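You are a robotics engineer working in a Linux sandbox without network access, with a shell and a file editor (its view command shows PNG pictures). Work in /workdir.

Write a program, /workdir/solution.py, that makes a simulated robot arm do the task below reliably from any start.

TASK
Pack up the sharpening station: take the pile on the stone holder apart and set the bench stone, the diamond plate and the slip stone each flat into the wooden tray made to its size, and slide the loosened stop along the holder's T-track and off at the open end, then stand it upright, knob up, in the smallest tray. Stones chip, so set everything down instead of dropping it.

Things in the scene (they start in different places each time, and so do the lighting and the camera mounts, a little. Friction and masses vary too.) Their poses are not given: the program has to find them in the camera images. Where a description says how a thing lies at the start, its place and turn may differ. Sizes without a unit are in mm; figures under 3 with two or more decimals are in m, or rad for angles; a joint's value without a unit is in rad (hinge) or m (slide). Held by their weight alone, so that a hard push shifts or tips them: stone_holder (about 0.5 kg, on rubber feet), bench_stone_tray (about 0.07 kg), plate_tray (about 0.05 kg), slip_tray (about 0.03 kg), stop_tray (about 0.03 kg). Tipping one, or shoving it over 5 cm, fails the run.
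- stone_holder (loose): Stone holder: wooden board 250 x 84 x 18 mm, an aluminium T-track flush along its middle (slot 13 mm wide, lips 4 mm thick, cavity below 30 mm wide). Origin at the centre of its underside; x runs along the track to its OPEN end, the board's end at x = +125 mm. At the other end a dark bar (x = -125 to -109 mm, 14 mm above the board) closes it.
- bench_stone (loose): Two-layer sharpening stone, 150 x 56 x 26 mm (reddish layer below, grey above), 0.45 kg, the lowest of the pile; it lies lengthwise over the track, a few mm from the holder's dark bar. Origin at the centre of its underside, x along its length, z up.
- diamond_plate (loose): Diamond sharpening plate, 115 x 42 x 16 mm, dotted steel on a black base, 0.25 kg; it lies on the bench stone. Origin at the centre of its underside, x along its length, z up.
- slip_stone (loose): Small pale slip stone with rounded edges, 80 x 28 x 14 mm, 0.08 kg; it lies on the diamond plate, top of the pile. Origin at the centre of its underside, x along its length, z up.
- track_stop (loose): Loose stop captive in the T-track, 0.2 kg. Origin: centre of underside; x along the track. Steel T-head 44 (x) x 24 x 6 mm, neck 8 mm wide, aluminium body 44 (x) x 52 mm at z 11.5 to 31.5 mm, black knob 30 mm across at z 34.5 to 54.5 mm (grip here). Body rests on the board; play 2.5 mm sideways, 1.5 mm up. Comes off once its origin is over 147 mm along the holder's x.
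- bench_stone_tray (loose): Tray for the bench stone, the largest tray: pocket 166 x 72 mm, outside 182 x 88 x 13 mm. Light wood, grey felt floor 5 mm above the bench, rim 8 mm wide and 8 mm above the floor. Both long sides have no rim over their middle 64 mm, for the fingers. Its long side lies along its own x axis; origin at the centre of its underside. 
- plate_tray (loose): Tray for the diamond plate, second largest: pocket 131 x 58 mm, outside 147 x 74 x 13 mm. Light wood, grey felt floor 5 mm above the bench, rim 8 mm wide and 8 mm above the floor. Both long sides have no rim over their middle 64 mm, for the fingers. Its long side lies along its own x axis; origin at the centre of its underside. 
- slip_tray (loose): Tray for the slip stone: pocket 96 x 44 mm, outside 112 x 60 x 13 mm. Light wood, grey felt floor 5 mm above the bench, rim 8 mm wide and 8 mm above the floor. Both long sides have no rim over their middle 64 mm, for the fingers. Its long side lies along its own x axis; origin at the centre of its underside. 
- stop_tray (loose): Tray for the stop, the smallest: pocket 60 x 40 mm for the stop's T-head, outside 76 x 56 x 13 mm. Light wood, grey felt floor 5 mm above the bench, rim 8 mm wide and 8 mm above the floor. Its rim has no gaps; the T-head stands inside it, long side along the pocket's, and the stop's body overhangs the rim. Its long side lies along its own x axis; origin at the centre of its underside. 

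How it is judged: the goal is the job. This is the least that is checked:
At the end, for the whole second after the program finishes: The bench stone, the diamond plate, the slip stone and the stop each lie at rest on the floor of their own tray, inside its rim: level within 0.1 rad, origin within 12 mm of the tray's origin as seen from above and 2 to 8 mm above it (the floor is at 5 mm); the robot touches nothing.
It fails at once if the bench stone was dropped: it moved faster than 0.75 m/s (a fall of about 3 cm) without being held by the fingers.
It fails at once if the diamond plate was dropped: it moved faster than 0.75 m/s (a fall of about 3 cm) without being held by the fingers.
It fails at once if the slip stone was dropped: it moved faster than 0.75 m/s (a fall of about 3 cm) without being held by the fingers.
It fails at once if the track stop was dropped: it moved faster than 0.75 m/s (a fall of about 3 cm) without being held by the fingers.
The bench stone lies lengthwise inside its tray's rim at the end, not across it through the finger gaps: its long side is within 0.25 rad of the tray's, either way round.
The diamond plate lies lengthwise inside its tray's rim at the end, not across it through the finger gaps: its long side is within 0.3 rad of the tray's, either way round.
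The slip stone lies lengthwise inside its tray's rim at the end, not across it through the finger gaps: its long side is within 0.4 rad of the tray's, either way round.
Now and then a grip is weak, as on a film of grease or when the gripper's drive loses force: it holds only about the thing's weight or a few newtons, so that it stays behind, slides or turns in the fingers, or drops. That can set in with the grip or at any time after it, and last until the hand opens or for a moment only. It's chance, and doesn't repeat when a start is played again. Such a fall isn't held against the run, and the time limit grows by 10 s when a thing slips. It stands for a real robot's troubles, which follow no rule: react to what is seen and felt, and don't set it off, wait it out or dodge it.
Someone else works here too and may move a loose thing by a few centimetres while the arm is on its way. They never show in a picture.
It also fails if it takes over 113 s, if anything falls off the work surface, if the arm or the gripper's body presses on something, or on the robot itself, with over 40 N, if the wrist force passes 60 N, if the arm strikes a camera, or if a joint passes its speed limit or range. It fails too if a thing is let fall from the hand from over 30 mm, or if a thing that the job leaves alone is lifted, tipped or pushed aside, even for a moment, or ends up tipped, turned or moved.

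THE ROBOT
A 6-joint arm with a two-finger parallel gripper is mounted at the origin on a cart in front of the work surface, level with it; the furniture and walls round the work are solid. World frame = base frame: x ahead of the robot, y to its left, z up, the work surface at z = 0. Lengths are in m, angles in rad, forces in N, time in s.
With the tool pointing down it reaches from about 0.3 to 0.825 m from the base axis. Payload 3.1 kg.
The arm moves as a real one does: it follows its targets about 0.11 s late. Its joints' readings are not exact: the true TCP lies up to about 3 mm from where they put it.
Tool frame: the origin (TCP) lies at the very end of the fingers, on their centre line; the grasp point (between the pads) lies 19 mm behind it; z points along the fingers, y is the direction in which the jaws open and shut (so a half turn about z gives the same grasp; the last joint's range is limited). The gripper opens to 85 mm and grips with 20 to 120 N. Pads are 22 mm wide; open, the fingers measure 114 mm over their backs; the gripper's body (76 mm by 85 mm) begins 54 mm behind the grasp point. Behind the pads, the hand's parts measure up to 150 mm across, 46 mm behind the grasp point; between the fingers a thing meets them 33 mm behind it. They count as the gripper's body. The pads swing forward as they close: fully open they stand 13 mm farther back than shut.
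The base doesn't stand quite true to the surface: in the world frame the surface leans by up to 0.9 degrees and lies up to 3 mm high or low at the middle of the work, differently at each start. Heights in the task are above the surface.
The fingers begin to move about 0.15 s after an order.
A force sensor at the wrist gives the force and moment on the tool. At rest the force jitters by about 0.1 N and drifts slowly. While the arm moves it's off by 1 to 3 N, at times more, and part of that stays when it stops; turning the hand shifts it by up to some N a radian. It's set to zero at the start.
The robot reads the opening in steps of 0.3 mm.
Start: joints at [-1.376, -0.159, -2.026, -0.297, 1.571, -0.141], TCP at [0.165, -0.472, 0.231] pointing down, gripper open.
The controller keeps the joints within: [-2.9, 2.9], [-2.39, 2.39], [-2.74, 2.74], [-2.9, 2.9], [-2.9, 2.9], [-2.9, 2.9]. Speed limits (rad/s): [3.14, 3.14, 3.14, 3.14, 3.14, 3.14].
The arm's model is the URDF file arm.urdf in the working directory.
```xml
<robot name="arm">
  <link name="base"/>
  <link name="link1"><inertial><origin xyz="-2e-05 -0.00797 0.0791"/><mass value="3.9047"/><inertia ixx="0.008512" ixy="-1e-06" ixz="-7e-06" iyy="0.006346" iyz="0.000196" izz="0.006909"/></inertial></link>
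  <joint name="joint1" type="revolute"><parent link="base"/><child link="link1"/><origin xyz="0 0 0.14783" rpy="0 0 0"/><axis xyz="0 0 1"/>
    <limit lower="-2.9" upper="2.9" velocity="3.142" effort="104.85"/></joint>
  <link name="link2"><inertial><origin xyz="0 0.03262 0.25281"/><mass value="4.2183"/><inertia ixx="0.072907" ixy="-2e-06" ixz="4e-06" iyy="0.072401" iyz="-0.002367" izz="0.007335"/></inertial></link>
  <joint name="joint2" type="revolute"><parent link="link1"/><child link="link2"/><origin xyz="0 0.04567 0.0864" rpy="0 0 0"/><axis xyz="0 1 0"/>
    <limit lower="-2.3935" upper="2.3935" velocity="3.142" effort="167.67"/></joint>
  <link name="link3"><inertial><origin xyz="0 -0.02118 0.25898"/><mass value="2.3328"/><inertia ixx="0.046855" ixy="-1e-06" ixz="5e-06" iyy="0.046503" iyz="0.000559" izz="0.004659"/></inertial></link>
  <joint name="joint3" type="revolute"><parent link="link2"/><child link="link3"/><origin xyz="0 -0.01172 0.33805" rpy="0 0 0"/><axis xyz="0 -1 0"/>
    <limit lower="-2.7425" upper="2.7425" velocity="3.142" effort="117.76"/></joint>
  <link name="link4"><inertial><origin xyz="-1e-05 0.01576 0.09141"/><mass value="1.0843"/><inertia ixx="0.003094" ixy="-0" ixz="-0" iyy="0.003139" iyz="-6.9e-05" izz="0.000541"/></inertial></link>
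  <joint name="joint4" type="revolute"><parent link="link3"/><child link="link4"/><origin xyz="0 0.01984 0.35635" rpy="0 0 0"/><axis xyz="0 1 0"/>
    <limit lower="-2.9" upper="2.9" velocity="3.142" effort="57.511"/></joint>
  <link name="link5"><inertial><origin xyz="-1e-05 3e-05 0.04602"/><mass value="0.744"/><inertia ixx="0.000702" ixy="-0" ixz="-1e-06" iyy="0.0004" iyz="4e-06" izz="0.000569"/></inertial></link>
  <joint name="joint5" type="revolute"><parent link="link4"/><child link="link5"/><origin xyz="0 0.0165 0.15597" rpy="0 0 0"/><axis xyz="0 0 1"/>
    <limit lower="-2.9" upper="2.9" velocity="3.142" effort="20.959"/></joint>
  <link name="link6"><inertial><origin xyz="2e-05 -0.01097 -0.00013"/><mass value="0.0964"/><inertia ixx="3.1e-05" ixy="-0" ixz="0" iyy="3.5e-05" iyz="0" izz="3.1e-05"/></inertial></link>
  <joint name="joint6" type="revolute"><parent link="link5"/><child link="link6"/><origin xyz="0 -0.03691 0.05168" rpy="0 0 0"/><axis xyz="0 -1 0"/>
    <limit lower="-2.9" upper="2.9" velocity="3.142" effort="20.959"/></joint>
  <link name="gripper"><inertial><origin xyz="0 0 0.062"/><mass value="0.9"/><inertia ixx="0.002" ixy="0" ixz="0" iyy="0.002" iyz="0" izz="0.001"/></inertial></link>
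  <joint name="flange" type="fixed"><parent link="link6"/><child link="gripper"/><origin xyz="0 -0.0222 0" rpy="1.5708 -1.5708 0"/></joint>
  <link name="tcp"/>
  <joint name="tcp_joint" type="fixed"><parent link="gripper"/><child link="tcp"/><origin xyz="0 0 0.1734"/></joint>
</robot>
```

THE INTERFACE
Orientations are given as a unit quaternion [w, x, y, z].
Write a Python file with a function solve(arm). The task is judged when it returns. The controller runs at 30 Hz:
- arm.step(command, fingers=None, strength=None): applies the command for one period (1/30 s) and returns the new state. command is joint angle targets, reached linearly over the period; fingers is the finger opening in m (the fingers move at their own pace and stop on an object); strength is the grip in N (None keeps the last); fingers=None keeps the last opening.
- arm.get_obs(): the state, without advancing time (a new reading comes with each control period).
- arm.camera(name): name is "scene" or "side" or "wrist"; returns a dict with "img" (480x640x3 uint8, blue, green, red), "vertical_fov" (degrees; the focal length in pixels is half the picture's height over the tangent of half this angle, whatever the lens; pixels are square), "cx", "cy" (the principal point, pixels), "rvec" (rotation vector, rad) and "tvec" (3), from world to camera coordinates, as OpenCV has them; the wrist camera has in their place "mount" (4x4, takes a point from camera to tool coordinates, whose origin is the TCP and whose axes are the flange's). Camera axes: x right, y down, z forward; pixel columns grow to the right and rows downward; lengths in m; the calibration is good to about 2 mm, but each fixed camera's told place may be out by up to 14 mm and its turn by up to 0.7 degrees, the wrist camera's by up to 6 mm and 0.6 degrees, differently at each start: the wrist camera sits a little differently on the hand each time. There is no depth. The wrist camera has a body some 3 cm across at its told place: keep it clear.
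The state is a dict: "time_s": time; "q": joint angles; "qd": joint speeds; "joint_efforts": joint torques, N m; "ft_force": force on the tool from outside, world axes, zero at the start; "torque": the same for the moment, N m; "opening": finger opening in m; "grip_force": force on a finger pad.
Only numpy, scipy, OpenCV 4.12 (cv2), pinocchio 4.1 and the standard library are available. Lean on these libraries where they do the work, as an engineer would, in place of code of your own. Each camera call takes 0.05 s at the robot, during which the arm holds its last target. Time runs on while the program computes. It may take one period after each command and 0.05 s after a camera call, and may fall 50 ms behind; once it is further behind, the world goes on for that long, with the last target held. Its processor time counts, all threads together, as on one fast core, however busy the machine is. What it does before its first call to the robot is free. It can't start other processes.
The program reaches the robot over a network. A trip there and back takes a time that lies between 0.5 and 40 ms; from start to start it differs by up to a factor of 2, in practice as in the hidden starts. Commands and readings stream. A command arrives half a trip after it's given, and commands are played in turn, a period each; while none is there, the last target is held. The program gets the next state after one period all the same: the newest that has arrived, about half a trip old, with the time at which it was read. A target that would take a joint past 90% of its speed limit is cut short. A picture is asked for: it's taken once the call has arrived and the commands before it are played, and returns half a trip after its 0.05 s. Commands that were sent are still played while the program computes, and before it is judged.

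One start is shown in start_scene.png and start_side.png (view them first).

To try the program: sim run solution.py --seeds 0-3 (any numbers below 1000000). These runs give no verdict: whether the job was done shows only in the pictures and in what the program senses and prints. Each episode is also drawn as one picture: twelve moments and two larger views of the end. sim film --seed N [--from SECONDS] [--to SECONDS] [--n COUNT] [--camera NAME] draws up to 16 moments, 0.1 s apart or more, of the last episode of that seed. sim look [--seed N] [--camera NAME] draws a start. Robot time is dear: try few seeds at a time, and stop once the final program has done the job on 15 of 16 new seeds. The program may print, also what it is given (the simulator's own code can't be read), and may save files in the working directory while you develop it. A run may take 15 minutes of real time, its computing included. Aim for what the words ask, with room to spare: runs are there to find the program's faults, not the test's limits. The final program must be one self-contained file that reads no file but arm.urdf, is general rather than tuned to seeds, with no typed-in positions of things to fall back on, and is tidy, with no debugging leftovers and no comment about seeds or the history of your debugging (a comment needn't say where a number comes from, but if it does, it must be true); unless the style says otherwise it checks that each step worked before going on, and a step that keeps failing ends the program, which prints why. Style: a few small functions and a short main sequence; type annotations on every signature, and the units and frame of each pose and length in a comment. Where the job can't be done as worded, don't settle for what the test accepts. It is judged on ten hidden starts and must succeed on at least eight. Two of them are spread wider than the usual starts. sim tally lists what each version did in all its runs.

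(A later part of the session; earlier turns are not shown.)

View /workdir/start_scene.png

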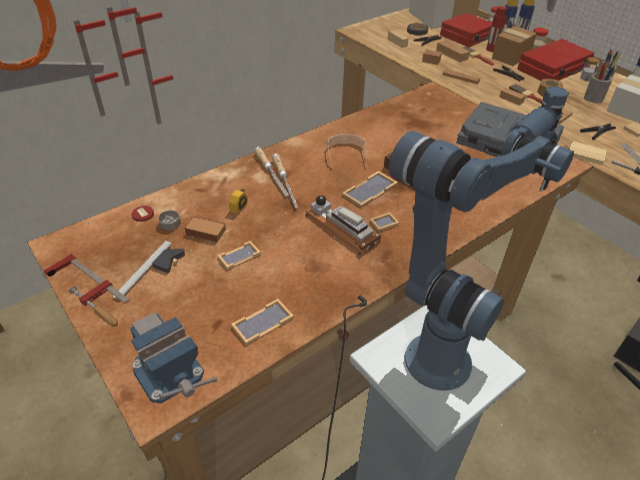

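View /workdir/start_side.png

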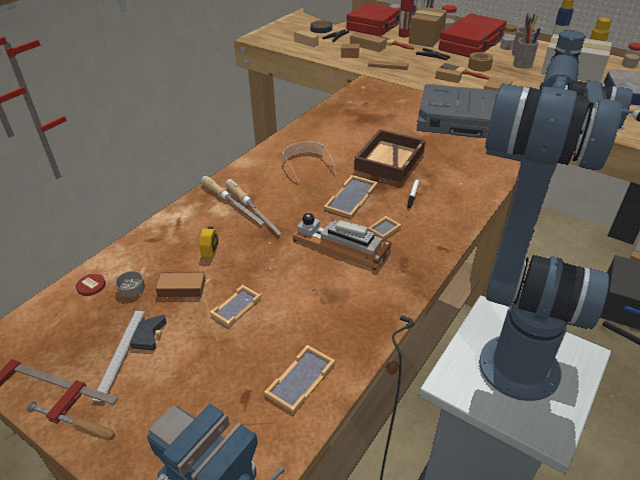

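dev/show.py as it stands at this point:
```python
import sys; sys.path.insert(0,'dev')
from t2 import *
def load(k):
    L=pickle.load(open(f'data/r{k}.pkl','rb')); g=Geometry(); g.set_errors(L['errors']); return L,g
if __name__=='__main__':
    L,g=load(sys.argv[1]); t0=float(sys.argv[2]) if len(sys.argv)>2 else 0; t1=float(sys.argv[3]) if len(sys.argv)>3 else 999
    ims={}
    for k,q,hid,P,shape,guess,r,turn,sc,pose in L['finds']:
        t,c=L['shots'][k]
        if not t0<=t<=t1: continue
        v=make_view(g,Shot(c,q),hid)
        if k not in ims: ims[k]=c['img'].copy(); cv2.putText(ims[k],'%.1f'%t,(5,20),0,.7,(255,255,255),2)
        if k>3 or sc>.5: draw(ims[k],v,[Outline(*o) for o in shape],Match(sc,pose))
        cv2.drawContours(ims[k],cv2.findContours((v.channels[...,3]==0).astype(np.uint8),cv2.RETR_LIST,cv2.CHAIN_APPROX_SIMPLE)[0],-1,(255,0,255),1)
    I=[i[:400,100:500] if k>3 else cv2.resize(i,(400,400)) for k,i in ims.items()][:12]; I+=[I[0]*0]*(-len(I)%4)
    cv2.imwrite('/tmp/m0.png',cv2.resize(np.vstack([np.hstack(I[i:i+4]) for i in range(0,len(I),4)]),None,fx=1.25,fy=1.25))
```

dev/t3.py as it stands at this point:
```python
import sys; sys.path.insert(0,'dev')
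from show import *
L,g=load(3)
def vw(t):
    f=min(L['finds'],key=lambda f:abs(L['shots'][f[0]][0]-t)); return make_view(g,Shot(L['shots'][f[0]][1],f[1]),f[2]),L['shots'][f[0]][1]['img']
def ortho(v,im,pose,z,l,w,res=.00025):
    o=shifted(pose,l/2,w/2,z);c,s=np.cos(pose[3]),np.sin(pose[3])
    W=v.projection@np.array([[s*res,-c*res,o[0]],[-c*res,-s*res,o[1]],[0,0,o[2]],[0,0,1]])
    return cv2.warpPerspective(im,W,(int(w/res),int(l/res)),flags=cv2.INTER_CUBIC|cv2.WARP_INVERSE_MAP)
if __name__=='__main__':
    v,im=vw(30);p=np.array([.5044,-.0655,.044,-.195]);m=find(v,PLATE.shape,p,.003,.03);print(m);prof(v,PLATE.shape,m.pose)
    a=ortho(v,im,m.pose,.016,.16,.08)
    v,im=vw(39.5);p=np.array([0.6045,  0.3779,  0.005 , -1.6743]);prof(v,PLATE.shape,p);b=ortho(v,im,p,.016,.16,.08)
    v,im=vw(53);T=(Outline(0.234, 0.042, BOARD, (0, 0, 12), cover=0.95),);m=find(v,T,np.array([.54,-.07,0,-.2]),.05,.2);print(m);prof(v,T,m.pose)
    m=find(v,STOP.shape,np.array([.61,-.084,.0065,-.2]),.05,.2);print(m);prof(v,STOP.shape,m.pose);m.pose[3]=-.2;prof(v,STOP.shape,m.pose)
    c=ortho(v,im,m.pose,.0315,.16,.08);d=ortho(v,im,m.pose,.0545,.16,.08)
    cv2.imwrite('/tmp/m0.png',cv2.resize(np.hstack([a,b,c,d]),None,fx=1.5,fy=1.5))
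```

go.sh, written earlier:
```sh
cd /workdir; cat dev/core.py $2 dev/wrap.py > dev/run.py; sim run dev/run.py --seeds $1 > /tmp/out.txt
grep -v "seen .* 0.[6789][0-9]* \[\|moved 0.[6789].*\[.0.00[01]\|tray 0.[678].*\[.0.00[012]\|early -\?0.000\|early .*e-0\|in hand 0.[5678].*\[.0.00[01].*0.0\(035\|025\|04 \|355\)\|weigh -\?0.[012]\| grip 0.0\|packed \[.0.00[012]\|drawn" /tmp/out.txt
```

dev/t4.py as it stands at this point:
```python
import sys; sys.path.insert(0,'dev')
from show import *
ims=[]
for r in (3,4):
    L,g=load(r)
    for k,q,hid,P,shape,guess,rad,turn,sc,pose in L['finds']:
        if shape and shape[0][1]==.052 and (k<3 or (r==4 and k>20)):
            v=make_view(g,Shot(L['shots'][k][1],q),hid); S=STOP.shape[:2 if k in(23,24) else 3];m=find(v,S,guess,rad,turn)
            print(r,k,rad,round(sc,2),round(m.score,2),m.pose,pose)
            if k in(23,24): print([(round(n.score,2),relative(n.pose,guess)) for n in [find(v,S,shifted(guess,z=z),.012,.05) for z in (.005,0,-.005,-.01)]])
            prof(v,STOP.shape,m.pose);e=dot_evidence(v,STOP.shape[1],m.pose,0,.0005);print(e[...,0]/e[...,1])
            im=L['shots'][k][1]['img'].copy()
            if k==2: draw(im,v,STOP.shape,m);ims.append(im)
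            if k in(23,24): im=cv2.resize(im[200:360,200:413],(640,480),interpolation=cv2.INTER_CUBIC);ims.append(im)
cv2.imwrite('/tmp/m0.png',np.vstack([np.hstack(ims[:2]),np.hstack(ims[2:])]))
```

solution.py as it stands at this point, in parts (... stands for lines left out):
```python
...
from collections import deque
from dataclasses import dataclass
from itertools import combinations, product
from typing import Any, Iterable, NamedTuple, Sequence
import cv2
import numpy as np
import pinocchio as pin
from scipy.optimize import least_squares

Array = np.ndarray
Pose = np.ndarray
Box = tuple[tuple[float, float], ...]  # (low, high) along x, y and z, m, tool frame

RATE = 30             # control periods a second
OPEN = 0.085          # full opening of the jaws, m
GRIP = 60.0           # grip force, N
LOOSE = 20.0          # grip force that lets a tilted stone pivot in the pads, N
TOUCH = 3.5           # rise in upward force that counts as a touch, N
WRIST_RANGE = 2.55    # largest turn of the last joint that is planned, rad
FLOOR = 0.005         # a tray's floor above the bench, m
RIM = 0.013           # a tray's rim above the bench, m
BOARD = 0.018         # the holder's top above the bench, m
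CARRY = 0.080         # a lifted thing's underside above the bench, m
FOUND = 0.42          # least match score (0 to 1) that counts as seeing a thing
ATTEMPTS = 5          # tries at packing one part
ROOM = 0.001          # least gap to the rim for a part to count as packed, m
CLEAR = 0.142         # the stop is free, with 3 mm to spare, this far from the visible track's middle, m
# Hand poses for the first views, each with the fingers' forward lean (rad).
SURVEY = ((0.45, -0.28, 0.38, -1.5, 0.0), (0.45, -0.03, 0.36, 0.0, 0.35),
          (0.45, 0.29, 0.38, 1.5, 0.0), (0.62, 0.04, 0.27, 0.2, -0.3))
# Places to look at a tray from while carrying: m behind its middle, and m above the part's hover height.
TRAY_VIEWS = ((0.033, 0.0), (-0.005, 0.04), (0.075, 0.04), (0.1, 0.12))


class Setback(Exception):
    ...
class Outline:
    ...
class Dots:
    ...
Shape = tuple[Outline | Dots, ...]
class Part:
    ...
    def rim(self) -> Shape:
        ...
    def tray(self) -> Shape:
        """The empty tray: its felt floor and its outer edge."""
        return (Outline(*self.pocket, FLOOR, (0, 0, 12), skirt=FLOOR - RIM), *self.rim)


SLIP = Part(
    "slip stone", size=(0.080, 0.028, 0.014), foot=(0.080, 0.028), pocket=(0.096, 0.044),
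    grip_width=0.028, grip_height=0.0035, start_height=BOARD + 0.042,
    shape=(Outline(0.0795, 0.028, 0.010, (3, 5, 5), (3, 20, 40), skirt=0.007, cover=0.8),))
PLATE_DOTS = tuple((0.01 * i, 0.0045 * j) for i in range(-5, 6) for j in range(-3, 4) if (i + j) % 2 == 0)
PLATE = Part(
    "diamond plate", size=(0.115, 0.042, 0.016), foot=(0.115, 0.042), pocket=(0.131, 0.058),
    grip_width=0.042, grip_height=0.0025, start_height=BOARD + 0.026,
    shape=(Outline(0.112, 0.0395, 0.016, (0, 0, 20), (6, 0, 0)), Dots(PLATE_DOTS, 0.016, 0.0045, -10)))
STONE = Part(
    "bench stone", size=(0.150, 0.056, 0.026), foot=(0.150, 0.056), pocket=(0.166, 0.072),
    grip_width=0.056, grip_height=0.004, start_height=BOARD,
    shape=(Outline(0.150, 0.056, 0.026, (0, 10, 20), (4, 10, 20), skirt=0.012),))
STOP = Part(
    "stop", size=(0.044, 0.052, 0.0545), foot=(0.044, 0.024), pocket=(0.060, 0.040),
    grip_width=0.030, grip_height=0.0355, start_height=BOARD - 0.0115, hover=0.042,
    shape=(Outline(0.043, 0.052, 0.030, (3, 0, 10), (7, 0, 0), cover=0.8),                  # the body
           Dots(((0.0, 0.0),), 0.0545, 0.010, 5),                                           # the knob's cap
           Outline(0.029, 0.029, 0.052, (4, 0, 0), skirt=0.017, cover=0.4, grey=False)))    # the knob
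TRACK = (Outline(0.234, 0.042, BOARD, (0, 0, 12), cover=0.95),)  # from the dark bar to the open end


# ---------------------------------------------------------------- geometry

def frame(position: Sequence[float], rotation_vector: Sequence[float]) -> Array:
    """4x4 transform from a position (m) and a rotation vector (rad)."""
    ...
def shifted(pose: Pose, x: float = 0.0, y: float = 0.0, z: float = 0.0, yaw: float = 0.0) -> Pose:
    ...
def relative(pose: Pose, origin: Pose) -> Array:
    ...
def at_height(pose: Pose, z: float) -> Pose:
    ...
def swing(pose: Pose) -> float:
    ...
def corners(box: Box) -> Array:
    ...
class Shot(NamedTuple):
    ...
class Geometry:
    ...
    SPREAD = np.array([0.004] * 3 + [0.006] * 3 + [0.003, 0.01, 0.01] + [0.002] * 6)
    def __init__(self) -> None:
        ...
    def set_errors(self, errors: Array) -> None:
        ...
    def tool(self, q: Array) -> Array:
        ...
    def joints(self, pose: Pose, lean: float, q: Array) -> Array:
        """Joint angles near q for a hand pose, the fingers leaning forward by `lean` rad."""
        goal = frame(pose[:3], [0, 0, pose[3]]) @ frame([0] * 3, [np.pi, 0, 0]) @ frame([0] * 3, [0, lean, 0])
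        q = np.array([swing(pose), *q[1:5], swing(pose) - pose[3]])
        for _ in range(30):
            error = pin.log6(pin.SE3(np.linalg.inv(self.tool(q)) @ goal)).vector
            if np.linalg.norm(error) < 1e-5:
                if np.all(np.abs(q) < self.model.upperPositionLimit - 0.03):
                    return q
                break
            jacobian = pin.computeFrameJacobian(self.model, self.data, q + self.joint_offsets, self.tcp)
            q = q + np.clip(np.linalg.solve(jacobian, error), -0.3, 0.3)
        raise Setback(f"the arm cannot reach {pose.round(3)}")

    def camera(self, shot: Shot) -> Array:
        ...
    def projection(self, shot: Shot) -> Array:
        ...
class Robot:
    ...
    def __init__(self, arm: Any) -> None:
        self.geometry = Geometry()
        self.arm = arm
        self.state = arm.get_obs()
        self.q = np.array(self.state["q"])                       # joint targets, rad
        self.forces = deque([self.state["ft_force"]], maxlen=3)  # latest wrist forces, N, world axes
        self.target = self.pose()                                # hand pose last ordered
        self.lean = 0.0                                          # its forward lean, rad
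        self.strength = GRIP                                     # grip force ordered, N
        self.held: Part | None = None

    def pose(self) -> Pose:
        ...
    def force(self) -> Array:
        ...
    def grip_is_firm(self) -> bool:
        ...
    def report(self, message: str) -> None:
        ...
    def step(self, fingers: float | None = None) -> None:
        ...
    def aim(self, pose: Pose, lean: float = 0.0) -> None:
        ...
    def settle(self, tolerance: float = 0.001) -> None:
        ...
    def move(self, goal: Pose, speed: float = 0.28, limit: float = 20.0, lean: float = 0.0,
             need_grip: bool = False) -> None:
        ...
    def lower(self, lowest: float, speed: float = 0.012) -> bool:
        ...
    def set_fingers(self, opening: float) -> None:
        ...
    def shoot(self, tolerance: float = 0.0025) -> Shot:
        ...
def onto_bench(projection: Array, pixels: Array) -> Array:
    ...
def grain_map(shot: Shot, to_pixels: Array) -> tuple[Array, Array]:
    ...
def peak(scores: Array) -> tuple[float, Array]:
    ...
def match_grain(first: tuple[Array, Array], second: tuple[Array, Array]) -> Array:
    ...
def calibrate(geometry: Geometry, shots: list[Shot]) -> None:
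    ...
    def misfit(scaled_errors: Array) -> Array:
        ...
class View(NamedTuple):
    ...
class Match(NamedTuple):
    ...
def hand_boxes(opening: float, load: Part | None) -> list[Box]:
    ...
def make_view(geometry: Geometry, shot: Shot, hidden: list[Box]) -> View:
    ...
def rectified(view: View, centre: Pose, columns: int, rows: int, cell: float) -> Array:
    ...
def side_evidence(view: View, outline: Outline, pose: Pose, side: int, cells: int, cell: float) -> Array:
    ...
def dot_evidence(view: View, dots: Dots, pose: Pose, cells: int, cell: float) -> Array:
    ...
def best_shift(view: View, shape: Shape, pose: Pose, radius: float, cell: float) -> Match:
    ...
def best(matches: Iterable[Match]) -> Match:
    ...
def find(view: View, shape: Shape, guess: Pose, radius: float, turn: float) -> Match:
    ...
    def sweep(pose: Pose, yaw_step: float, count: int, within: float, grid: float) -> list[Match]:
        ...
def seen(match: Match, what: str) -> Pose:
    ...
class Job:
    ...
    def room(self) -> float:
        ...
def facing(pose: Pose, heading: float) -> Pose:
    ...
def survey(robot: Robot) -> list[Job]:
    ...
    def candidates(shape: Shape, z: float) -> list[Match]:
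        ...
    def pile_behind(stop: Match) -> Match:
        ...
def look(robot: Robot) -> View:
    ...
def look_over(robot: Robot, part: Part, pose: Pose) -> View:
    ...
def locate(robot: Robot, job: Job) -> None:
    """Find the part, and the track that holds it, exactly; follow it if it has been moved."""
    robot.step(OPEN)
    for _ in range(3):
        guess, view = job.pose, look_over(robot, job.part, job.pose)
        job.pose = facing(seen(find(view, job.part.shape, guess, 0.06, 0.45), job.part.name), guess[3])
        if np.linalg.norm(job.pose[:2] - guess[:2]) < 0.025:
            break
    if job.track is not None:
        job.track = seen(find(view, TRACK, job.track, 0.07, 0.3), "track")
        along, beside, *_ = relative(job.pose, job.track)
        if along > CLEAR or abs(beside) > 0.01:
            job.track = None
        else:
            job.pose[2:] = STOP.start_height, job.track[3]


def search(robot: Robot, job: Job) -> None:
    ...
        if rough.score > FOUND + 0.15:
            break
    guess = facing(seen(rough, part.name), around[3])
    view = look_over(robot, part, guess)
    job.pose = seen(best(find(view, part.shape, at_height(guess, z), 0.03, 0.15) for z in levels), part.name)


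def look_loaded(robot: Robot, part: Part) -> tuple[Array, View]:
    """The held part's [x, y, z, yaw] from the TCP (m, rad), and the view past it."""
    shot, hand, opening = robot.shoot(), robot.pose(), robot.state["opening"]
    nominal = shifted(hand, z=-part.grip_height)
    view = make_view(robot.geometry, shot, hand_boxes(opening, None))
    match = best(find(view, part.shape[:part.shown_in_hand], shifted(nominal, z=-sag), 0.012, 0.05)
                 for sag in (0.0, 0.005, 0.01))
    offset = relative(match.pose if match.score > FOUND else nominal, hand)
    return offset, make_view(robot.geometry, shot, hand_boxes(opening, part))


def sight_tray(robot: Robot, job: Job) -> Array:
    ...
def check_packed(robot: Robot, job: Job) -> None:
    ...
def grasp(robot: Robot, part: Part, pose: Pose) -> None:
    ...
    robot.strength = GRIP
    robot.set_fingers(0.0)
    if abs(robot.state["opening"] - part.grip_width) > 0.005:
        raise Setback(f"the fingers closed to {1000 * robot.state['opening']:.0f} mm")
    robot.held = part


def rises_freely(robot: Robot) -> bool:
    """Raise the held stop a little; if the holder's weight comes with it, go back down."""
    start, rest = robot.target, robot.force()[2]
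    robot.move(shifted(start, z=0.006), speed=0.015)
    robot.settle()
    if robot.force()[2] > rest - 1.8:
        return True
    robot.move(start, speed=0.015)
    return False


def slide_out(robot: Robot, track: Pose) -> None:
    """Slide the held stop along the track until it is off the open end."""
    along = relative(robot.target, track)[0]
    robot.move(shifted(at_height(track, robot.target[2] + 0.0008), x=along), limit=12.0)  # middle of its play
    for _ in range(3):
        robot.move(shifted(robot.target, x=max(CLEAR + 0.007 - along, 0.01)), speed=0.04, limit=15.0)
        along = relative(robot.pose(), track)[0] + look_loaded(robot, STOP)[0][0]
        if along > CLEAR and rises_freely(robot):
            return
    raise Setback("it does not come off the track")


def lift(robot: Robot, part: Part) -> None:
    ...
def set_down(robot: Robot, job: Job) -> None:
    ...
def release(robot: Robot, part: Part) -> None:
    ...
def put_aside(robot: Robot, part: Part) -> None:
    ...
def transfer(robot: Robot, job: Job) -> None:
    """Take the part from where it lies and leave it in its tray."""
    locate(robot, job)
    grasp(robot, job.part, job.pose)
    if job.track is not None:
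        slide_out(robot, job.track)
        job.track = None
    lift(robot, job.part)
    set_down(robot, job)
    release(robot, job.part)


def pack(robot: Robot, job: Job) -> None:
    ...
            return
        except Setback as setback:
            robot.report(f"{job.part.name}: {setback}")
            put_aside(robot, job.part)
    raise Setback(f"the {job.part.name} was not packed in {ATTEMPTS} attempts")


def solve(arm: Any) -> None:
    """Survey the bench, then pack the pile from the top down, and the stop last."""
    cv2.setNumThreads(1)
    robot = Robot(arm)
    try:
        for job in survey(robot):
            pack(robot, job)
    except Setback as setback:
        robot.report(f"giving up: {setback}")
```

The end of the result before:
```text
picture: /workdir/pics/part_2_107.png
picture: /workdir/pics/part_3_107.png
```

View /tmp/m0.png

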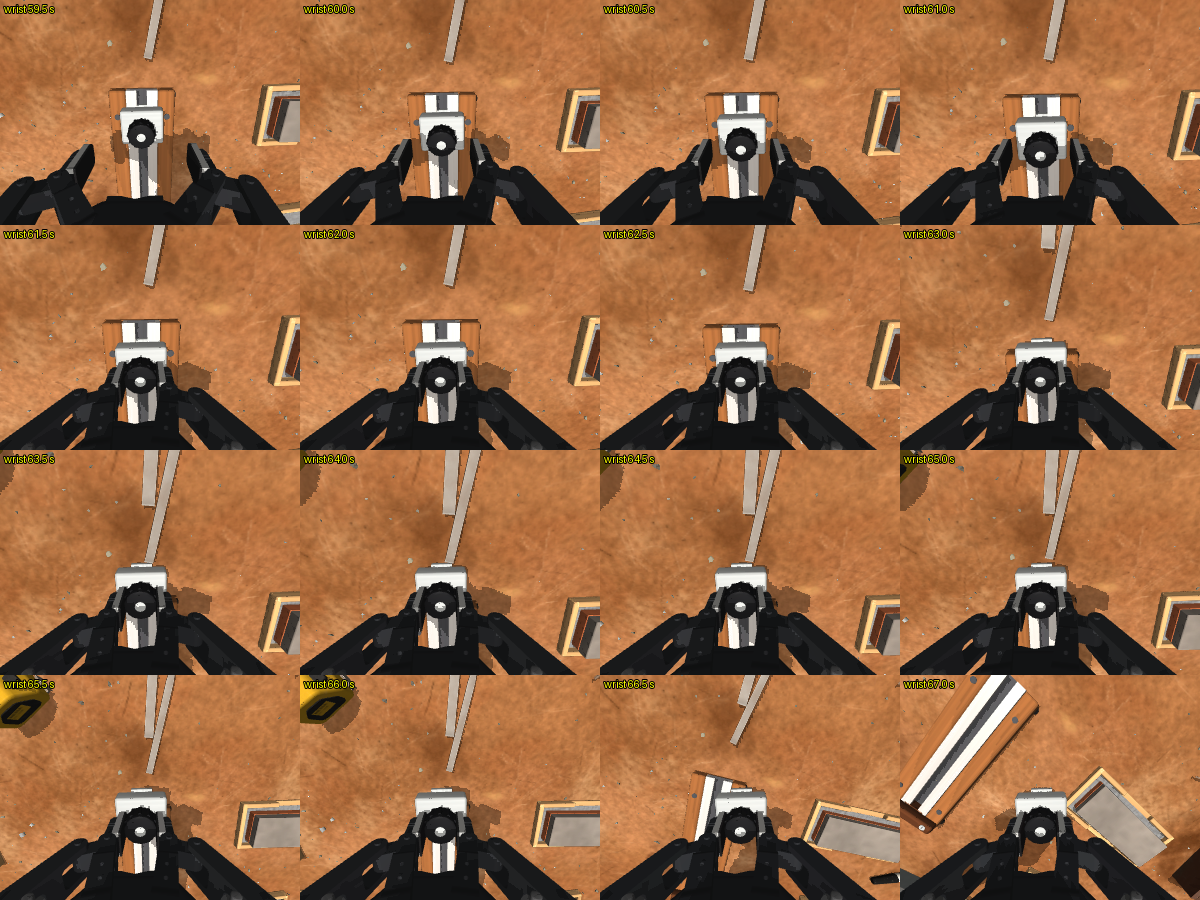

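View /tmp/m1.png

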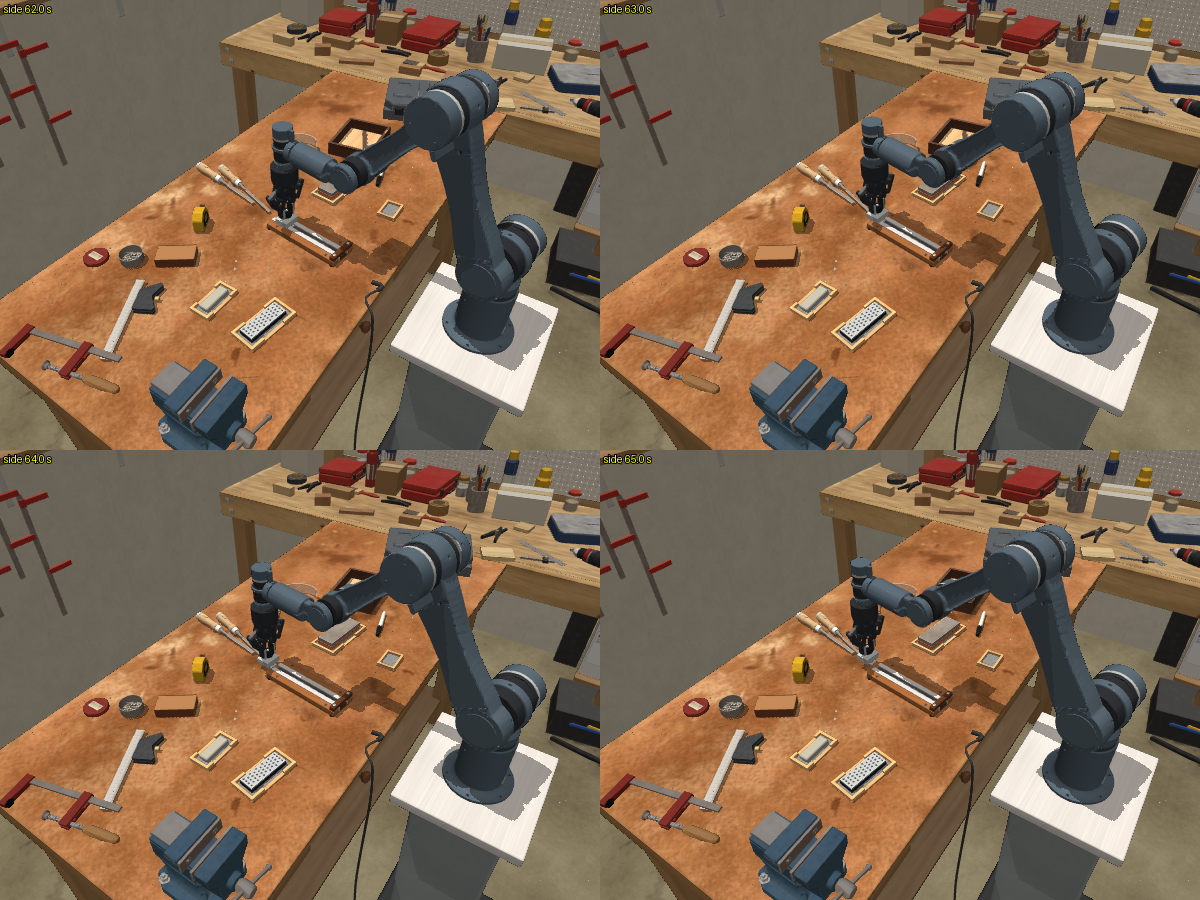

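```bash
cd /workdir; cat > dev/t8.py <<'E'
import sys; sys.path.insert(0,'dev')
from show import *
from t3 import ortho
I=[];keep={}
for r in range(4,21):
    L,g=load(r)
    F=[f for f in L['finds'] if f[4] and f[4][0][0]==.234 and f[8]>.45]
    if not F: continue
    f=F[0];c=L['shots'][f[0]][1];v=make_view(g,Shot(c,f[1]),f[2])
    im=ortho(v,c['img'],shifted(f[9],.117+.035),.008,.12,.10,.0005)
    for d in (44,54): cv2.line(im,(76,190-2*d),(124,190-2*d),(255,0,0),1)
    cv2.putText(im,str(r),(3,15),0,.5,(255,255,255),1);I.append(im)
I+=[I[0]*0]*(-len(I)%7)
cv2.imwrite('/tmp/m0.png',cv2.resize(np.vstack([np.hstack(I[i:i+7]) for i in range(0,len(I),7)]),None,fx=1.4,fy=1.4))
# blade height: best agreement of the grey mask between two survey views
for r,c in ((20,(.70,-.085)),(16,(.70,-.07)),(17,(.70,-.07)),(7,(.72,-.05))):
    L,g=load(r);Q={f[0]:f[1] for f in L['finds']};V=[make_view(g,Shot(L['shots'][k][1],Q[k]),[]) for k in (0,1,3)]
    out=[]
    for z in np.arange(0,.026,.002):
        M=[np.clip(.6-(lambda p:p[...,1]+p[...,2])(rectified(v,np.array([*c,z,0]),35,50,.001)),0,.4) for v in V]
        out.append(np.corrcoef(M[0].ravel(),M[1].ravel())[0,1])
    print(r,np.round(out,2))
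E
python3 dev/t8.py
```

View /tmp/m0.png

```text
20 [0.25 0.34 0.42 0.51 0.57 0.6  0.58 0.51 0.42 0.33 0.23 0.14 0.05]
16 [0.38 0.4  0.43 0.46 0.49 0.52 0.56 0.6  0.64 0.67 0.69 0.7  0.7 ]
17 [0.65 0.67 0.68 0.69 0.69 0.69 0.65 0.57 0.46 0.35 0.24 0.14 0.06]
7 [0.32 0.43 0.53 0.62 0.7  0.75 0.75 0.7  0.63 0.54 0.44 0.35 0.26]
```

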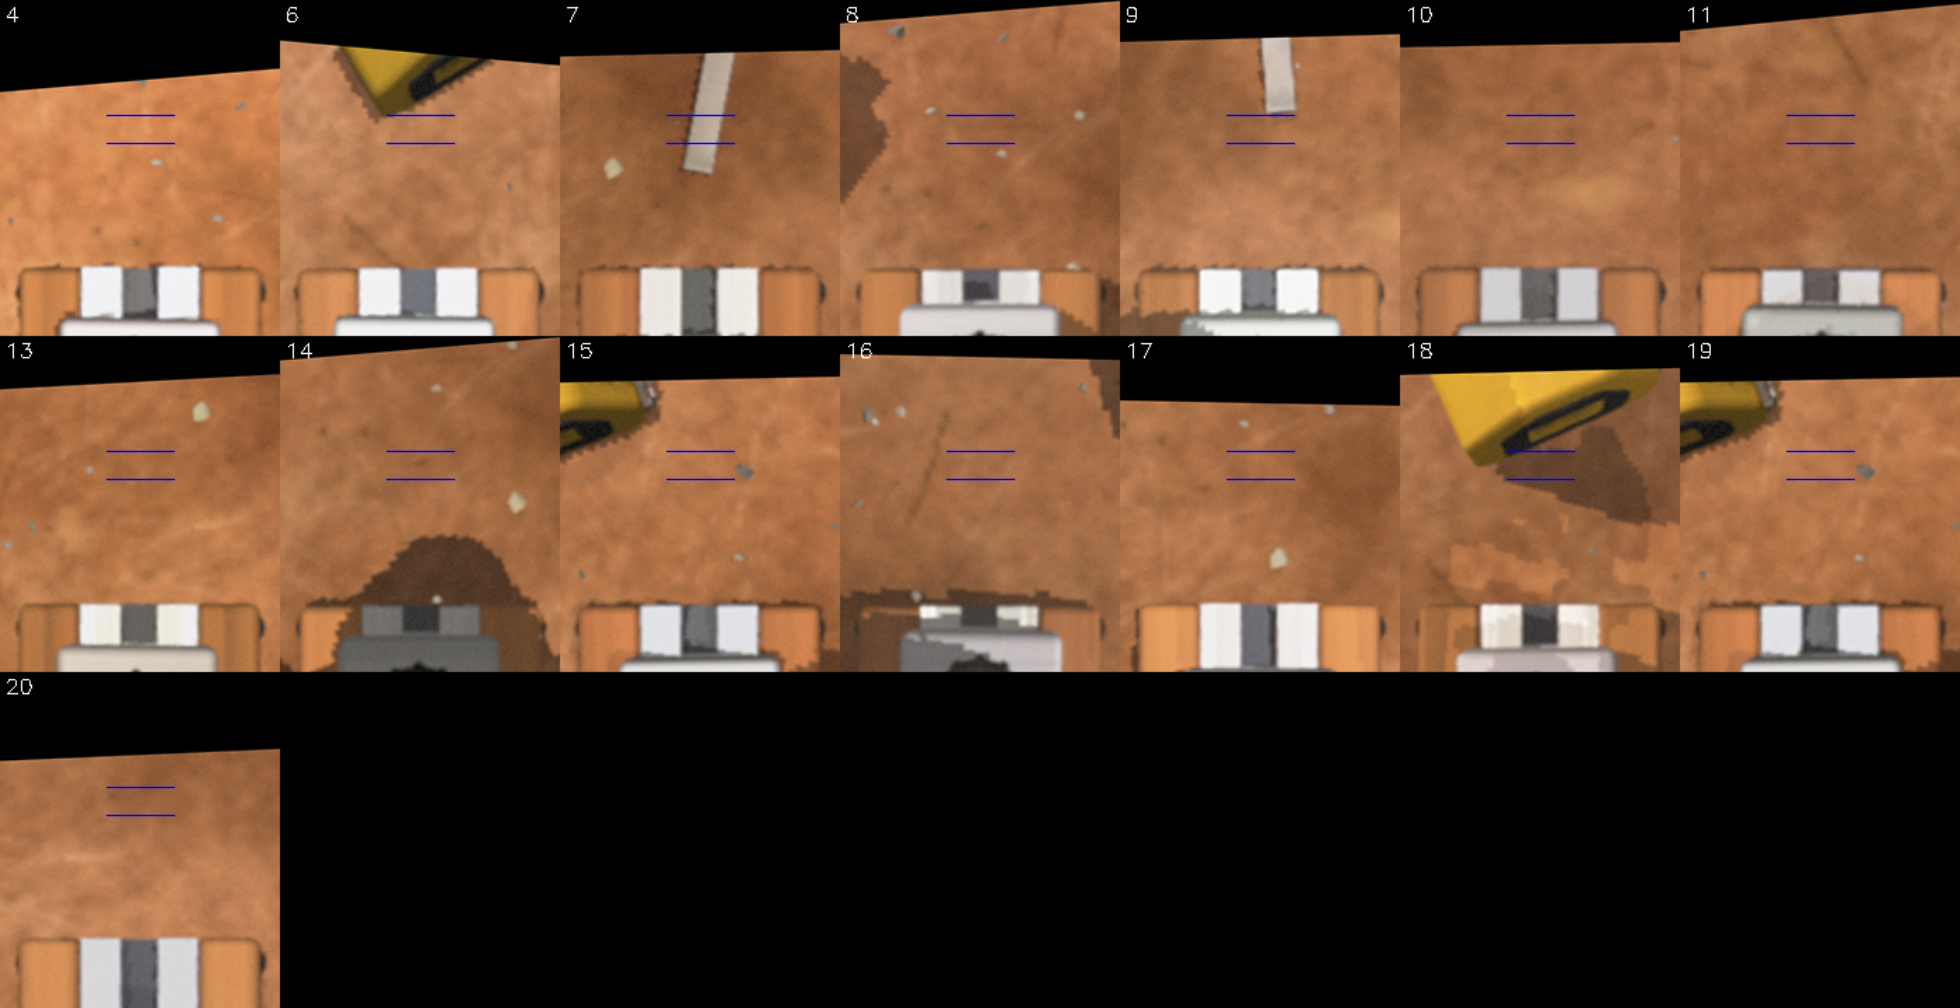

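```bash
cd /workdir; python3 - <<'E'
s=open('dev/core.py').read()
def rep(a,b):
    global s
    assert a in s,a
    s=s.replace(a,b)
rep("CLEAR = 0.142         # the stop is free, with 3 mm to spare, this far from the visible track's middle, m",
"""TRACK_END = 0.117     # from the visible track's middle to the open end, and to the dark bar, m
CLEAR = 0.141         # the stop is free, with 2 mm to spare, this far from the track's middle, m
EXIT = 0.056          # free bench that the stop needs beyond the open end, m""")
rep("Outline(0.234, 0.042, BOARD","Outline(2 * TRACK_END, 0.042, BOARD")
rep("x=max(CLEAR + 0.007 - along, 0.01))","x=max(CLEAR + 0.004 - along, 0.004))")
rep('''def look_loaded(''','''def free_run(view: View, end: Pose) -> float:
    """How far (m) the bench is bare ahead of the track's open `end`, over the stop's width."""
    cell, reach, side = 0.001, 42, 45
    colours = rectified(view, shifted(end, x=0.004 + reach * cell, z=0.01), reach, side, cell)
    odd = np.abs(colours[..., 1:3] - np.median(colours[..., 1:3], axis=(0, 1))).sum(axis=2) > 0.3
    _, labels, stats, _ = cv2.connectedComponentsWithStats(np.uint8(odd & (colours[..., 3] > 0.99)))
    solid = (labels > 0) & (stats[labels, cv2.CC_STAT_AREA] > 90)  # anything smaller is a chip of grit
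    blocked = np.flatnonzero(solid[side - 29:side + 30].any(axis=0))
    return 0.004 + cell * min(blocked, default=2 * reach)


def sight_exit(robot: Robot, job: Job) -> float:
    """Find the track exactly; gives the length (m) of bare bench beyond its open end."""
    robot.step(OPEN)
    robot.move(shifted(job.track, x=TRACK_END - 0.055, z=0.18))
    view = look(robot)
    job.track = seen(find(view, TRACK, job.track, 0.07, 0.3), "track")
    DBG("gap", free_run(view, shifted(job.track, x=TRACK_END)))
    return free_run(view, shifted(job.track, x=TRACK_END))


def look_loaded(''')
rep('''def rises_freely(''','''def make_room(robot: Robot, job: Job) -> None:
    """If something lies in the stop's way out, draw the holder back by its dark bar, 35 mm at most."""
    gap = sight_exit(robot, job)
    if gap >= EXIT:
        return
    start, draw = job.track, min(EXIT + 0.003 - gap, 0.035)
    robot.report(f"only {1000 * gap:.0f} mm are free beyond the track; drawing the holder back {1000 * draw:.0f} mm")
    hook = shifted(start, x=0.011 - TRACK_END, z=BOARD + 0.004)  # shut fingertips against the bar
    robot.step(0.0)
    robot.move(shifted(hook, x=0.012, z=0.06))
    robot.move(shifted(hook, x=0.012), speed=0.05, limit=10.0)
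    robot.move(shifted(hook, x=-draw), speed=0.02)
    robot.settle()
    robot.move(shifted(hook, x=0.005 - draw))
    robot.move(shifted(robot.target, z=0.08))
    job.track, job.pose = shifted(start, x=-draw), shifted(job.pose, x=-draw)
    sight_exit(robot, job)
    DBG("drawn", relative(job.track, start))
    if relative(job.track, start)[0] > 0.006 - draw:
        raise Setback("the holder could not be drawn back")


def rises_freely(''')
rep("""    if job.track is not None:
        slide_out(robot, job.track)
        job.track = None
    lift(robot, job.part)
""","""    captive = job.track is not None
    if captive:
        slide_out(robot, job.track)
        job.track = None
    lift(robot, job.part)
    if captive:
        robot.move(shifted(robot.target, x=-0.04))  # away from whatever stands beyond the open end
""")
rep("""        for job in survey(robot):
            pack(robot, job)
""","""        *stones, stop = survey(robot)
        for stone in stones:
            pack(robot, stone)
        make_room(robot, stop)
        pack(robot, stop)
""")
open('dev/core.py','w').write(s)
E
python3 - <<'E'
import sys; sys.path.insert(0,'dev')
from show import *
for r in range(4,21):
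    L,g=load(r)
    F=[f for f in L['finds'] if f[4] and f[4][0][0]==.234 and f[8]>.45]
    if F:
        f=F[0];v=make_view(g,Shot(L['shots'][f[0]][1],f[1]),f[2]); print(r,round(1000*free_run(v,shifted(f[9],TRACK_END))),end=' | ')
E
echo; bash dev/go.sh 107-107; grep "gap\|track\|in hand\|weigh" /tmp/out.txt; bash dev/go.sh 23-23; grep "gap\|track\|in hand\|weigh" /tmp/out.txt; sim tally | tail -1
```

```text
4 88 | 6 54 | 7 33 | 8 88 | 9 55 | 10 88 | 11 88 | 13 88 | 14 88 | 15 60 | 16 88 | 17 88 | 18 49 | 19 60 | 20 88 | 
seed 107: ran (81.92 s, 7.11 s of it while the program computed)
  peaks (forces smoothed over 0.04 s; joint_speed as a share of its limit): {'wrist_N': 9.8, 'joint_speed': 0.73}
  printed:
    cal 389 0.1 [-1.3  0.  -2.1 -5.9  3.  11.1 -0.6 -4.6  4.1  0.   0.8 -0.3  0.6 -0.8  0.2]
       27.1 packed [0.0003 0.0001 0.005  0.0142]
     27.2 s  the slip stone is in its tray, 7 mm clear of the rim
     41.3 s  the diamond plate is in its tray, 6 mm clear of the rim
       50.6 tray 0.74 [0.0002 0.0002 0.     0.    ]
     55.1 s  the bench stone is in its tray, 7 mm clear of the rim
       57.5 gap 0.035
     57.6 s  only 35 mm are free beyond the track; drawing the holder back 24 mm
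       64.3 gap 0.056999999999999995
       71.0 in hand 0.63 [ 0.     -0.0004 -0.0355  0.0349] 59.649553298950195
       75.9 in hand 0.64 [-0.     -0.0001 -0.0355  0.0262] 59.609851241111755
     80.5 s  the stop is in its tray, 7 mm clear of the rim
    log 21
1 run
       22.2 in hand 0.61 [-0.001   0.     -0.0035 -0.0047] 61.22374176979065
       36.2 in hand 0.78 [ 0.0001 -0.0003 -0.0025  0.0033] 62.33966588973999
       50.6 in hand 0.82 [-0.0004 -0.0002 -0.004   0.0025] 66.38135969638824
       57.5 seen track 0.67 [ 0.5114 -0.0414  0.     -0.1359]
       57.5 gap 0.035
     57.6 s  only 35 mm are free beyond the track; drawing the holder back 24 mm
       64.3 seen track 0.67 [ 0.4897 -0.0384  0.     -0.1359]
       64.3 gap 0.056999999999999995
       65.2 seen track 0.66 [ 0.4888 -0.0383  0.     -0.1359]
       71.0 in hand 0.63 [ 0.     -0.0004 -0.0355  0.0349] 59.649553298950195
       71.8 weigh 0.049850941250815684
       75.9 in hand 0.64 [-0.     -0.0001 -0.0355  0.0262] 59.609851241111755
seed 23: ran (82.81 s, 7.37 s of it while the program computed)
  peaks (forces smoothed over 0.04 s; joint_speed as a share of its limit): {'wrist_N': 11.29, 'joint_speed': 0.73}; upsets: ['bench_stone_tray was moved 27 mm at 47.2 s']
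  printed:
    cal 444 0.11 [ 0.2 -1.8  3.9  4.7 -3.5 -0.2  2.5 -7.9 -5.9 -0.   0.7 -0.4  0.3 -0.7  0.1]
       25.5 packed [ 0.      0.0006  0.005  -0.0094]
     25.6 s  the slip stone is in its tray, 7 mm clear of the rim
       28.7 moved 0.67 0.67 [0.0006 0.0003 0.     0.    ]
     39.0 s  the diamond plate is in its tray, 6 mm clear of the rim
       49.0 tray 0.41 [ 0.0212  0.0175  0.     -0.0068]
       50.3 tray 0.67 [ 0.0208  0.0175  0.     -0.0072]
       55.8 packed [-0.      0.0003  0.005  -0.0075]
     55.9 s  the bench stone is in its tray, 7 mm clear of the rim
       58.1 gap 0.049
     58.2 s  only 49 mm are free beyond the track; drawing the holder back 10 mm
       64.6 gap 0.05600000000000001
     81.4 s  the stop is in its tray, 7 mm clear of the rim
    log 22
1 run
       20.7 in hand 0.63 [-0.0009 -0.0004 -0.0035  0.0047] 61.29329323768616
       34.2 in hand 0.74 [ 0.0006 -0.0002 -0.0025 -0.0033] 62.68788814544678
       49.0 in hand 0.7 [-0.0002 -0.0004 -0.004   0.0025] 65.91783866286278
       50.3 in hand 0.71 [ 0.0001 -0.0002 -0.004  -0.005 ] 65.94105497002602
       51.4 in hand 0.84 [ 0.0002 -0.     -0.004  -0.0025] 65.96188768744469
       58.1 seen track 0.68 [0.6086 0.0681 0.     0.079 ]
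       58.1 gap 0.049
     58.2 s  only 49 mm are free beyond the track; drawing the holder back 10 mm
       64.6 seen track 0.67 [0.6009 0.0678 0.     0.0742]
       64.6 gap 0.05600000000000001
       65.5 seen track 0.67 [0.6001 0.0678 0.     0.0758]
       70.9 in hand 0.56 [ 0.0001 -0.0002 -0.0355  0.0087] 59.60205137729645
       71.8 weigh -0.20598955176501565
       76.9 in hand 0.54 [ 0.0003 -0.0002 -0.0355  0.    ] 59.57320511341095
version 11, dev/run.py: 2 runs, on seeds 23,107; peak wrist force 11 N, highest fall 0 mm, largest shift of a thing to be left alone 23 mm
```

```bash
cd /workdir; python3 - <<'E'
s=open('dev/core.py').read()
def rep(a,b):
    global s
    assert a in s,a
    s=s.replace(a,b)
a=s.index("def make_room(");b=s.index("def rises_freely(")
s=s[:a]+'''def shift_holder(robot: Robot, track: Pose, distance: float) -> Pose:
    """Slide the holder `distance` m towards its open end by its dark bar; gives the track's new pose."""
    goal = shifted(track, x=distance)
    bar = facing(shifted(track, x=-TRACK_END - 0.008, z=BOARD + 0.003, yaw=np.pi / 2), robot.target[3])
    robot.step(0.04)
    robot.move(shifted(bar, z=0.07))
    try:
        robot.move(bar, speed=0.06, limit=10.0)
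        robot.set_fingers(0.018)  # astride the 16 mm bar, without gripping it
        robot.move(bar + goal - track, speed=0.02)
        robot.settle()
    finally:
        robot.set_fingers(0.04)
        robot.move(shifted(robot.target, z=0.07))
    track, _ = sight_exit(robot, goal)
    DBG("shift", distance, relative(track, goal))
    if abs(relative(track, goal)[0]) > 0.006:
        raise Setback("the holder did not move as it should")
    return track


def rises_freely('''+s[b+len("def rises_freely("):]
a=s.index("def sight_exit(");b=s.index("def look_loaded(")
s=s[:a]+'''def sight_exit(robot: Robot, guess: Pose) -> tuple[Pose, float]:
    """The track's exact pose, and the length (m) of bare bench beyond its open end."""
    robot.step(OPEN)
    robot.move(shifted(guess, x=TRACK_END - 0.055, z=0.18))
    view = look(robot)
    track = seen(find(view, TRACK, guess, 0.07, 0.3), "track")
    DBG("gap", free_run(view, shifted(track, x=TRACK_END)))
    return track, free_run(view, shifted(track, x=TRACK_END))


'''+s[b:]
rep('''def solve(''','''def pack_stop(robot: Robot, job: Job) -> None:
    """Pack the stop. If clutter lies in its way out, the holder is drawn back meanwhile, 35 mm at most."""
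    home, gap = sight_exit(robot, job.track)
    if gap >= EXIT:
        job.track = home
        pack(robot, job)
        return
    robot.report(f"only {1000 * gap:.0f} mm are free beyond the track, so the holder is drawn back")
    draw = min(EXIT + 0.003 - gap, 0.035)
    job.track = aside = shift_holder(robot, home, -draw)
    job.pose = shifted(job.pose, x=-draw)
    pack(robot, job)
    if robot.state["time_s"] > TIME_LIMIT - 13:
        raise Setback("there is no time left to put the holder back")
    shift_holder(robot, aside, draw)
    robot.report("the holder is back in its place")


def solve(''')
rep("""        make_room(robot, stop)
        pack(robot, stop)
""","""        pack_stop(robot, stop)
""")
rep("OPEN = 0.085 ","TIME_LIMIT = 113.0    # for the whole job, s\nOPEN = 0.085 ")
open('dev/core.py','w').write(s)
E
python3 - <<'E'
import sys; sys.path.insert(0,'dev')
from core import *
g=Geometry();q=np.array([0,0.3,-2.,-.7,1.57,0])
for x in np.arange(.38,.28,-.01):
    try: q=g.joints(np.array([x,0,.021,1.57]),0,q);print(round(x,2),q.round(2))
    except Setback as e: print(e);break
E
bash dev/go.sh 10-10; grep "gap\|shift\|weigh" /tmp/out.txt; sim tally | tail -1; grep drawn /tmp/out.txt | tail -1
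```

```text
0.38 [-0.19  0.02 -2.66 -1.11  1.57 -1.76]
0.37 [-0.19 -0.01 -2.69 -1.11  1.57 -1.76]
the arm cannot reach [0.36  0.    0.021 1.57 ]
seed 10: ran (88.79 s, 7.76 s of it while the program computed)
  peaks (forces smoothed over 0.04 s; joint_speed as a share of its limit): {'wrist_N': 11.89, 'joint_speed': 0.73}
  printed:
    cal 320 0.12 [ 4.  -2.1 -3.9 -0.1  3.1  7.8  1.2  5.7  9.4  0.   1.1 -0.3  0.4 -1.   0.3]
     27.4 s  the slip stone is in its tray, 7 mm clear of the rim
       30.9 moved 0.67 0.67 [0.0002 0.0001 0.     0.    ]
       40.3 seen diamond plate's tray 0.57 [ 0.6283  0.2709  0.     -1.5344]
     40.4 s  the diamond plate is in its tray, 5 mm clear of the rim
       50.1 tray 0.74 [-0.     -0.0005  0.     -0.0113]
     54.7 s  the bench stone is in its tray, 5 mm clear of the rim
       56.9 gap 0.032
       64.1 gap 0.05600000000000001
       64.1 shift -0.027000000000000003 [ 0.0032 -0.0004  0.     -0.0096]
       71.8 weigh -0.3418150587396831
     80.0 s  the stop is in its tray, 7 mm clear of the rim
       87.2 gap 0.028
       87.2 shift 0.027000000000000003 [ 0.0013  0.      0.     -0.0016]
     87.3 s  the holder is back in its place
    log 23
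1 run
       56.9 gap 0.032
       64.1 gap 0.05600000000000001
       64.1 shift -0.027000000000000003 [ 0.0032 -0.0004  0.     -0.0096]
       71.8 weigh -0.3418150587396831
       87.2 gap 0.028
       87.2 shift 0.027000000000000003 [ 0.0013  0.      0.     -0.0016]
version 12, dev/run.py: 1 runs, on seeds 10; peak wrist force 12 N, highest fall 0 mm, largest shift of a thing to be left alone 4 mm
seed 10 drawn, picture: /workdir/pics/film_41_10.png
```

```bash
cd /workdir; python3 - <<'E'
s=open('dev/core.py').read()
def rep(a,b):
    global s
    assert a in s,a
    s=s.replace(a,b)
rep('''the fingers leaning forward by `lean` rad."""
        goal = frame(pose[:3], [0, 0, pose[3]]) @ frame([0] * 3, [np.pi, 0, 0]) @ frame([0] * 3, [0, lean, 0])
''','''the fingers leaning away from the base by `lean` rad."""
        tilt = lean * np.array([pose[1], -pose[0], 0]) / np.linalg.norm(pose[:2])
        goal = frame(pose[:3], tilt) @ frame([0] * 3, [0, 0, pose[3]]) @ frame([0] * 3, [np.pi, 0, 0])
''')
rep("upperPositionLimit - 0.03","upperPositionLimit - 0.02")
rep("each with the fingers' forward lean (rad)","each with the fingers' lean away from the base (rad)")
rep("# its forward lean, rad","# its lean away from the base, rad")
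rep("""z=BOARD + 0.003, yaw=np.pi / 2), robot.target[3])
    robot.step(0.04)
    robot.move(shifted(bar, z=0.07))
    try:
        robot.move(bar, speed=0.06, limit=10.0)
        robot.set_fingers(0.018)  # astride the 16 mm bar, without gripping it
        robot.move(bar + goal - track, speed=0.02)
""","""z=BOARD + 0.005, yaw=np.pi / 2), robot.target[3])
    lean = -0.15  # rad; an upright hand can't reach this low so near the base
    robot.step(0.04)
    robot.move(shifted(bar, z=0.07), lean=lean)
    try:
        robot.move(bar, speed=0.06, limit=10.0, lean=lean)
        robot.set_fingers(0.019)  # astride the 16 mm bar, without gripping it
        robot.move(bar + goal - track, speed=0.02, lean=lean)
""")
rep("""        robot.move(shifted(robot.target, z=0.07))
    track, _""","""        robot.move(shifted(robot.target, z=0.07), lean=lean)
    track, _""")
rep("shift_holder(robot, aside, draw)","shift_holder(robot, aside, relative(home, aside)[0])")
rep("> 0.006:\n        raise Setback(\"the holder did not","> 0.007:\n        raise Setback(\"the holder did not")
open('dev/core.py','w').write(s)
E
python3 - <<'E'
import sys; sys.path.insert(0,'dev')
from core import *
g=Geometry()
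for z,l in ((.023,-.15),(.008,0)):
    q=np.array([0,0.3,-2.,-.7,1.57,0])
    for x in np.arange(.40,.28,-.005):
        try: q=g.joints(np.array([x,0,z,1.57]),l,q)
        except Setback as e: print(l,e,g.tool(q)[:3,2].round(2));break
E
bash dev/go.sh 107-107; grep "shift" /tmp/out.txt; sim tally | tail -1
```

```text
-0.15 the arm cannot reach [0.31  0.    0.023 1.57 ] [-0.15  0.   -0.99]
0 the arm cannot reach [0.355 0.    0.008 1.57 ] [ 0. -0. -1.]
seed 107: ran (99.87 s, 8.23 s of it while the program computed)
  peaks (forces smoothed over 0.04 s; joint_speed as a share of its limit): {'wrist_N': 9.97, 'joint_speed': 0.73}
  printed:
    cal 386 0.11 [-1.4 -0.  -2.1 -5.9  3.  11.3 -0.7 -4.8  4.1  0.   0.9 -0.2  0.6 -0.8  0.2]
     28.0 s  the slip stone is in its tray, 7 mm clear of the rim
     42.1 s  the diamond plate is in its tray, 6 mm clear of the rim
     48.7 s  bench stone: the grip has weakened
       60.6 tray 0.74 [0.0002 0.0003 0.     0.    ]
     65.1 s  the bench stone is in its tray, 8 mm clear of the rim
       67.5 gap 0.038000000000000006
       74.5 gap 0.05500000000000001
       74.5 shift -0.020999999999999998 [ 0.0039  0.      0.     -0.0016]
       81.1 in hand 0.62 [-0.     -0.0001 -0.0355  0.0174] 59.6124404668808
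     90.5 s  the stop is in its tray, 7 mm clear of the rim
       98.3 gap 0.029
       98.3 shift 0.017089398409597282 [ 0.0092 -0.0015  0.      0.0064]
     98.4 s  giving up: the holder did not move as it should
    log 24
1 run
       74.5 shift -0.020999999999999998 [ 0.0039  0.      0.     -0.0016]
       98.3 shift 0.017089398409597282 [ 0.0092 -0.0015  0.      0.0064]
version 13, dev/run.py: 1 runs, on seeds 107; peak wrist force 10 N, highest fall 0 mm, largest shift of a thing to be left alone 6 mm
```

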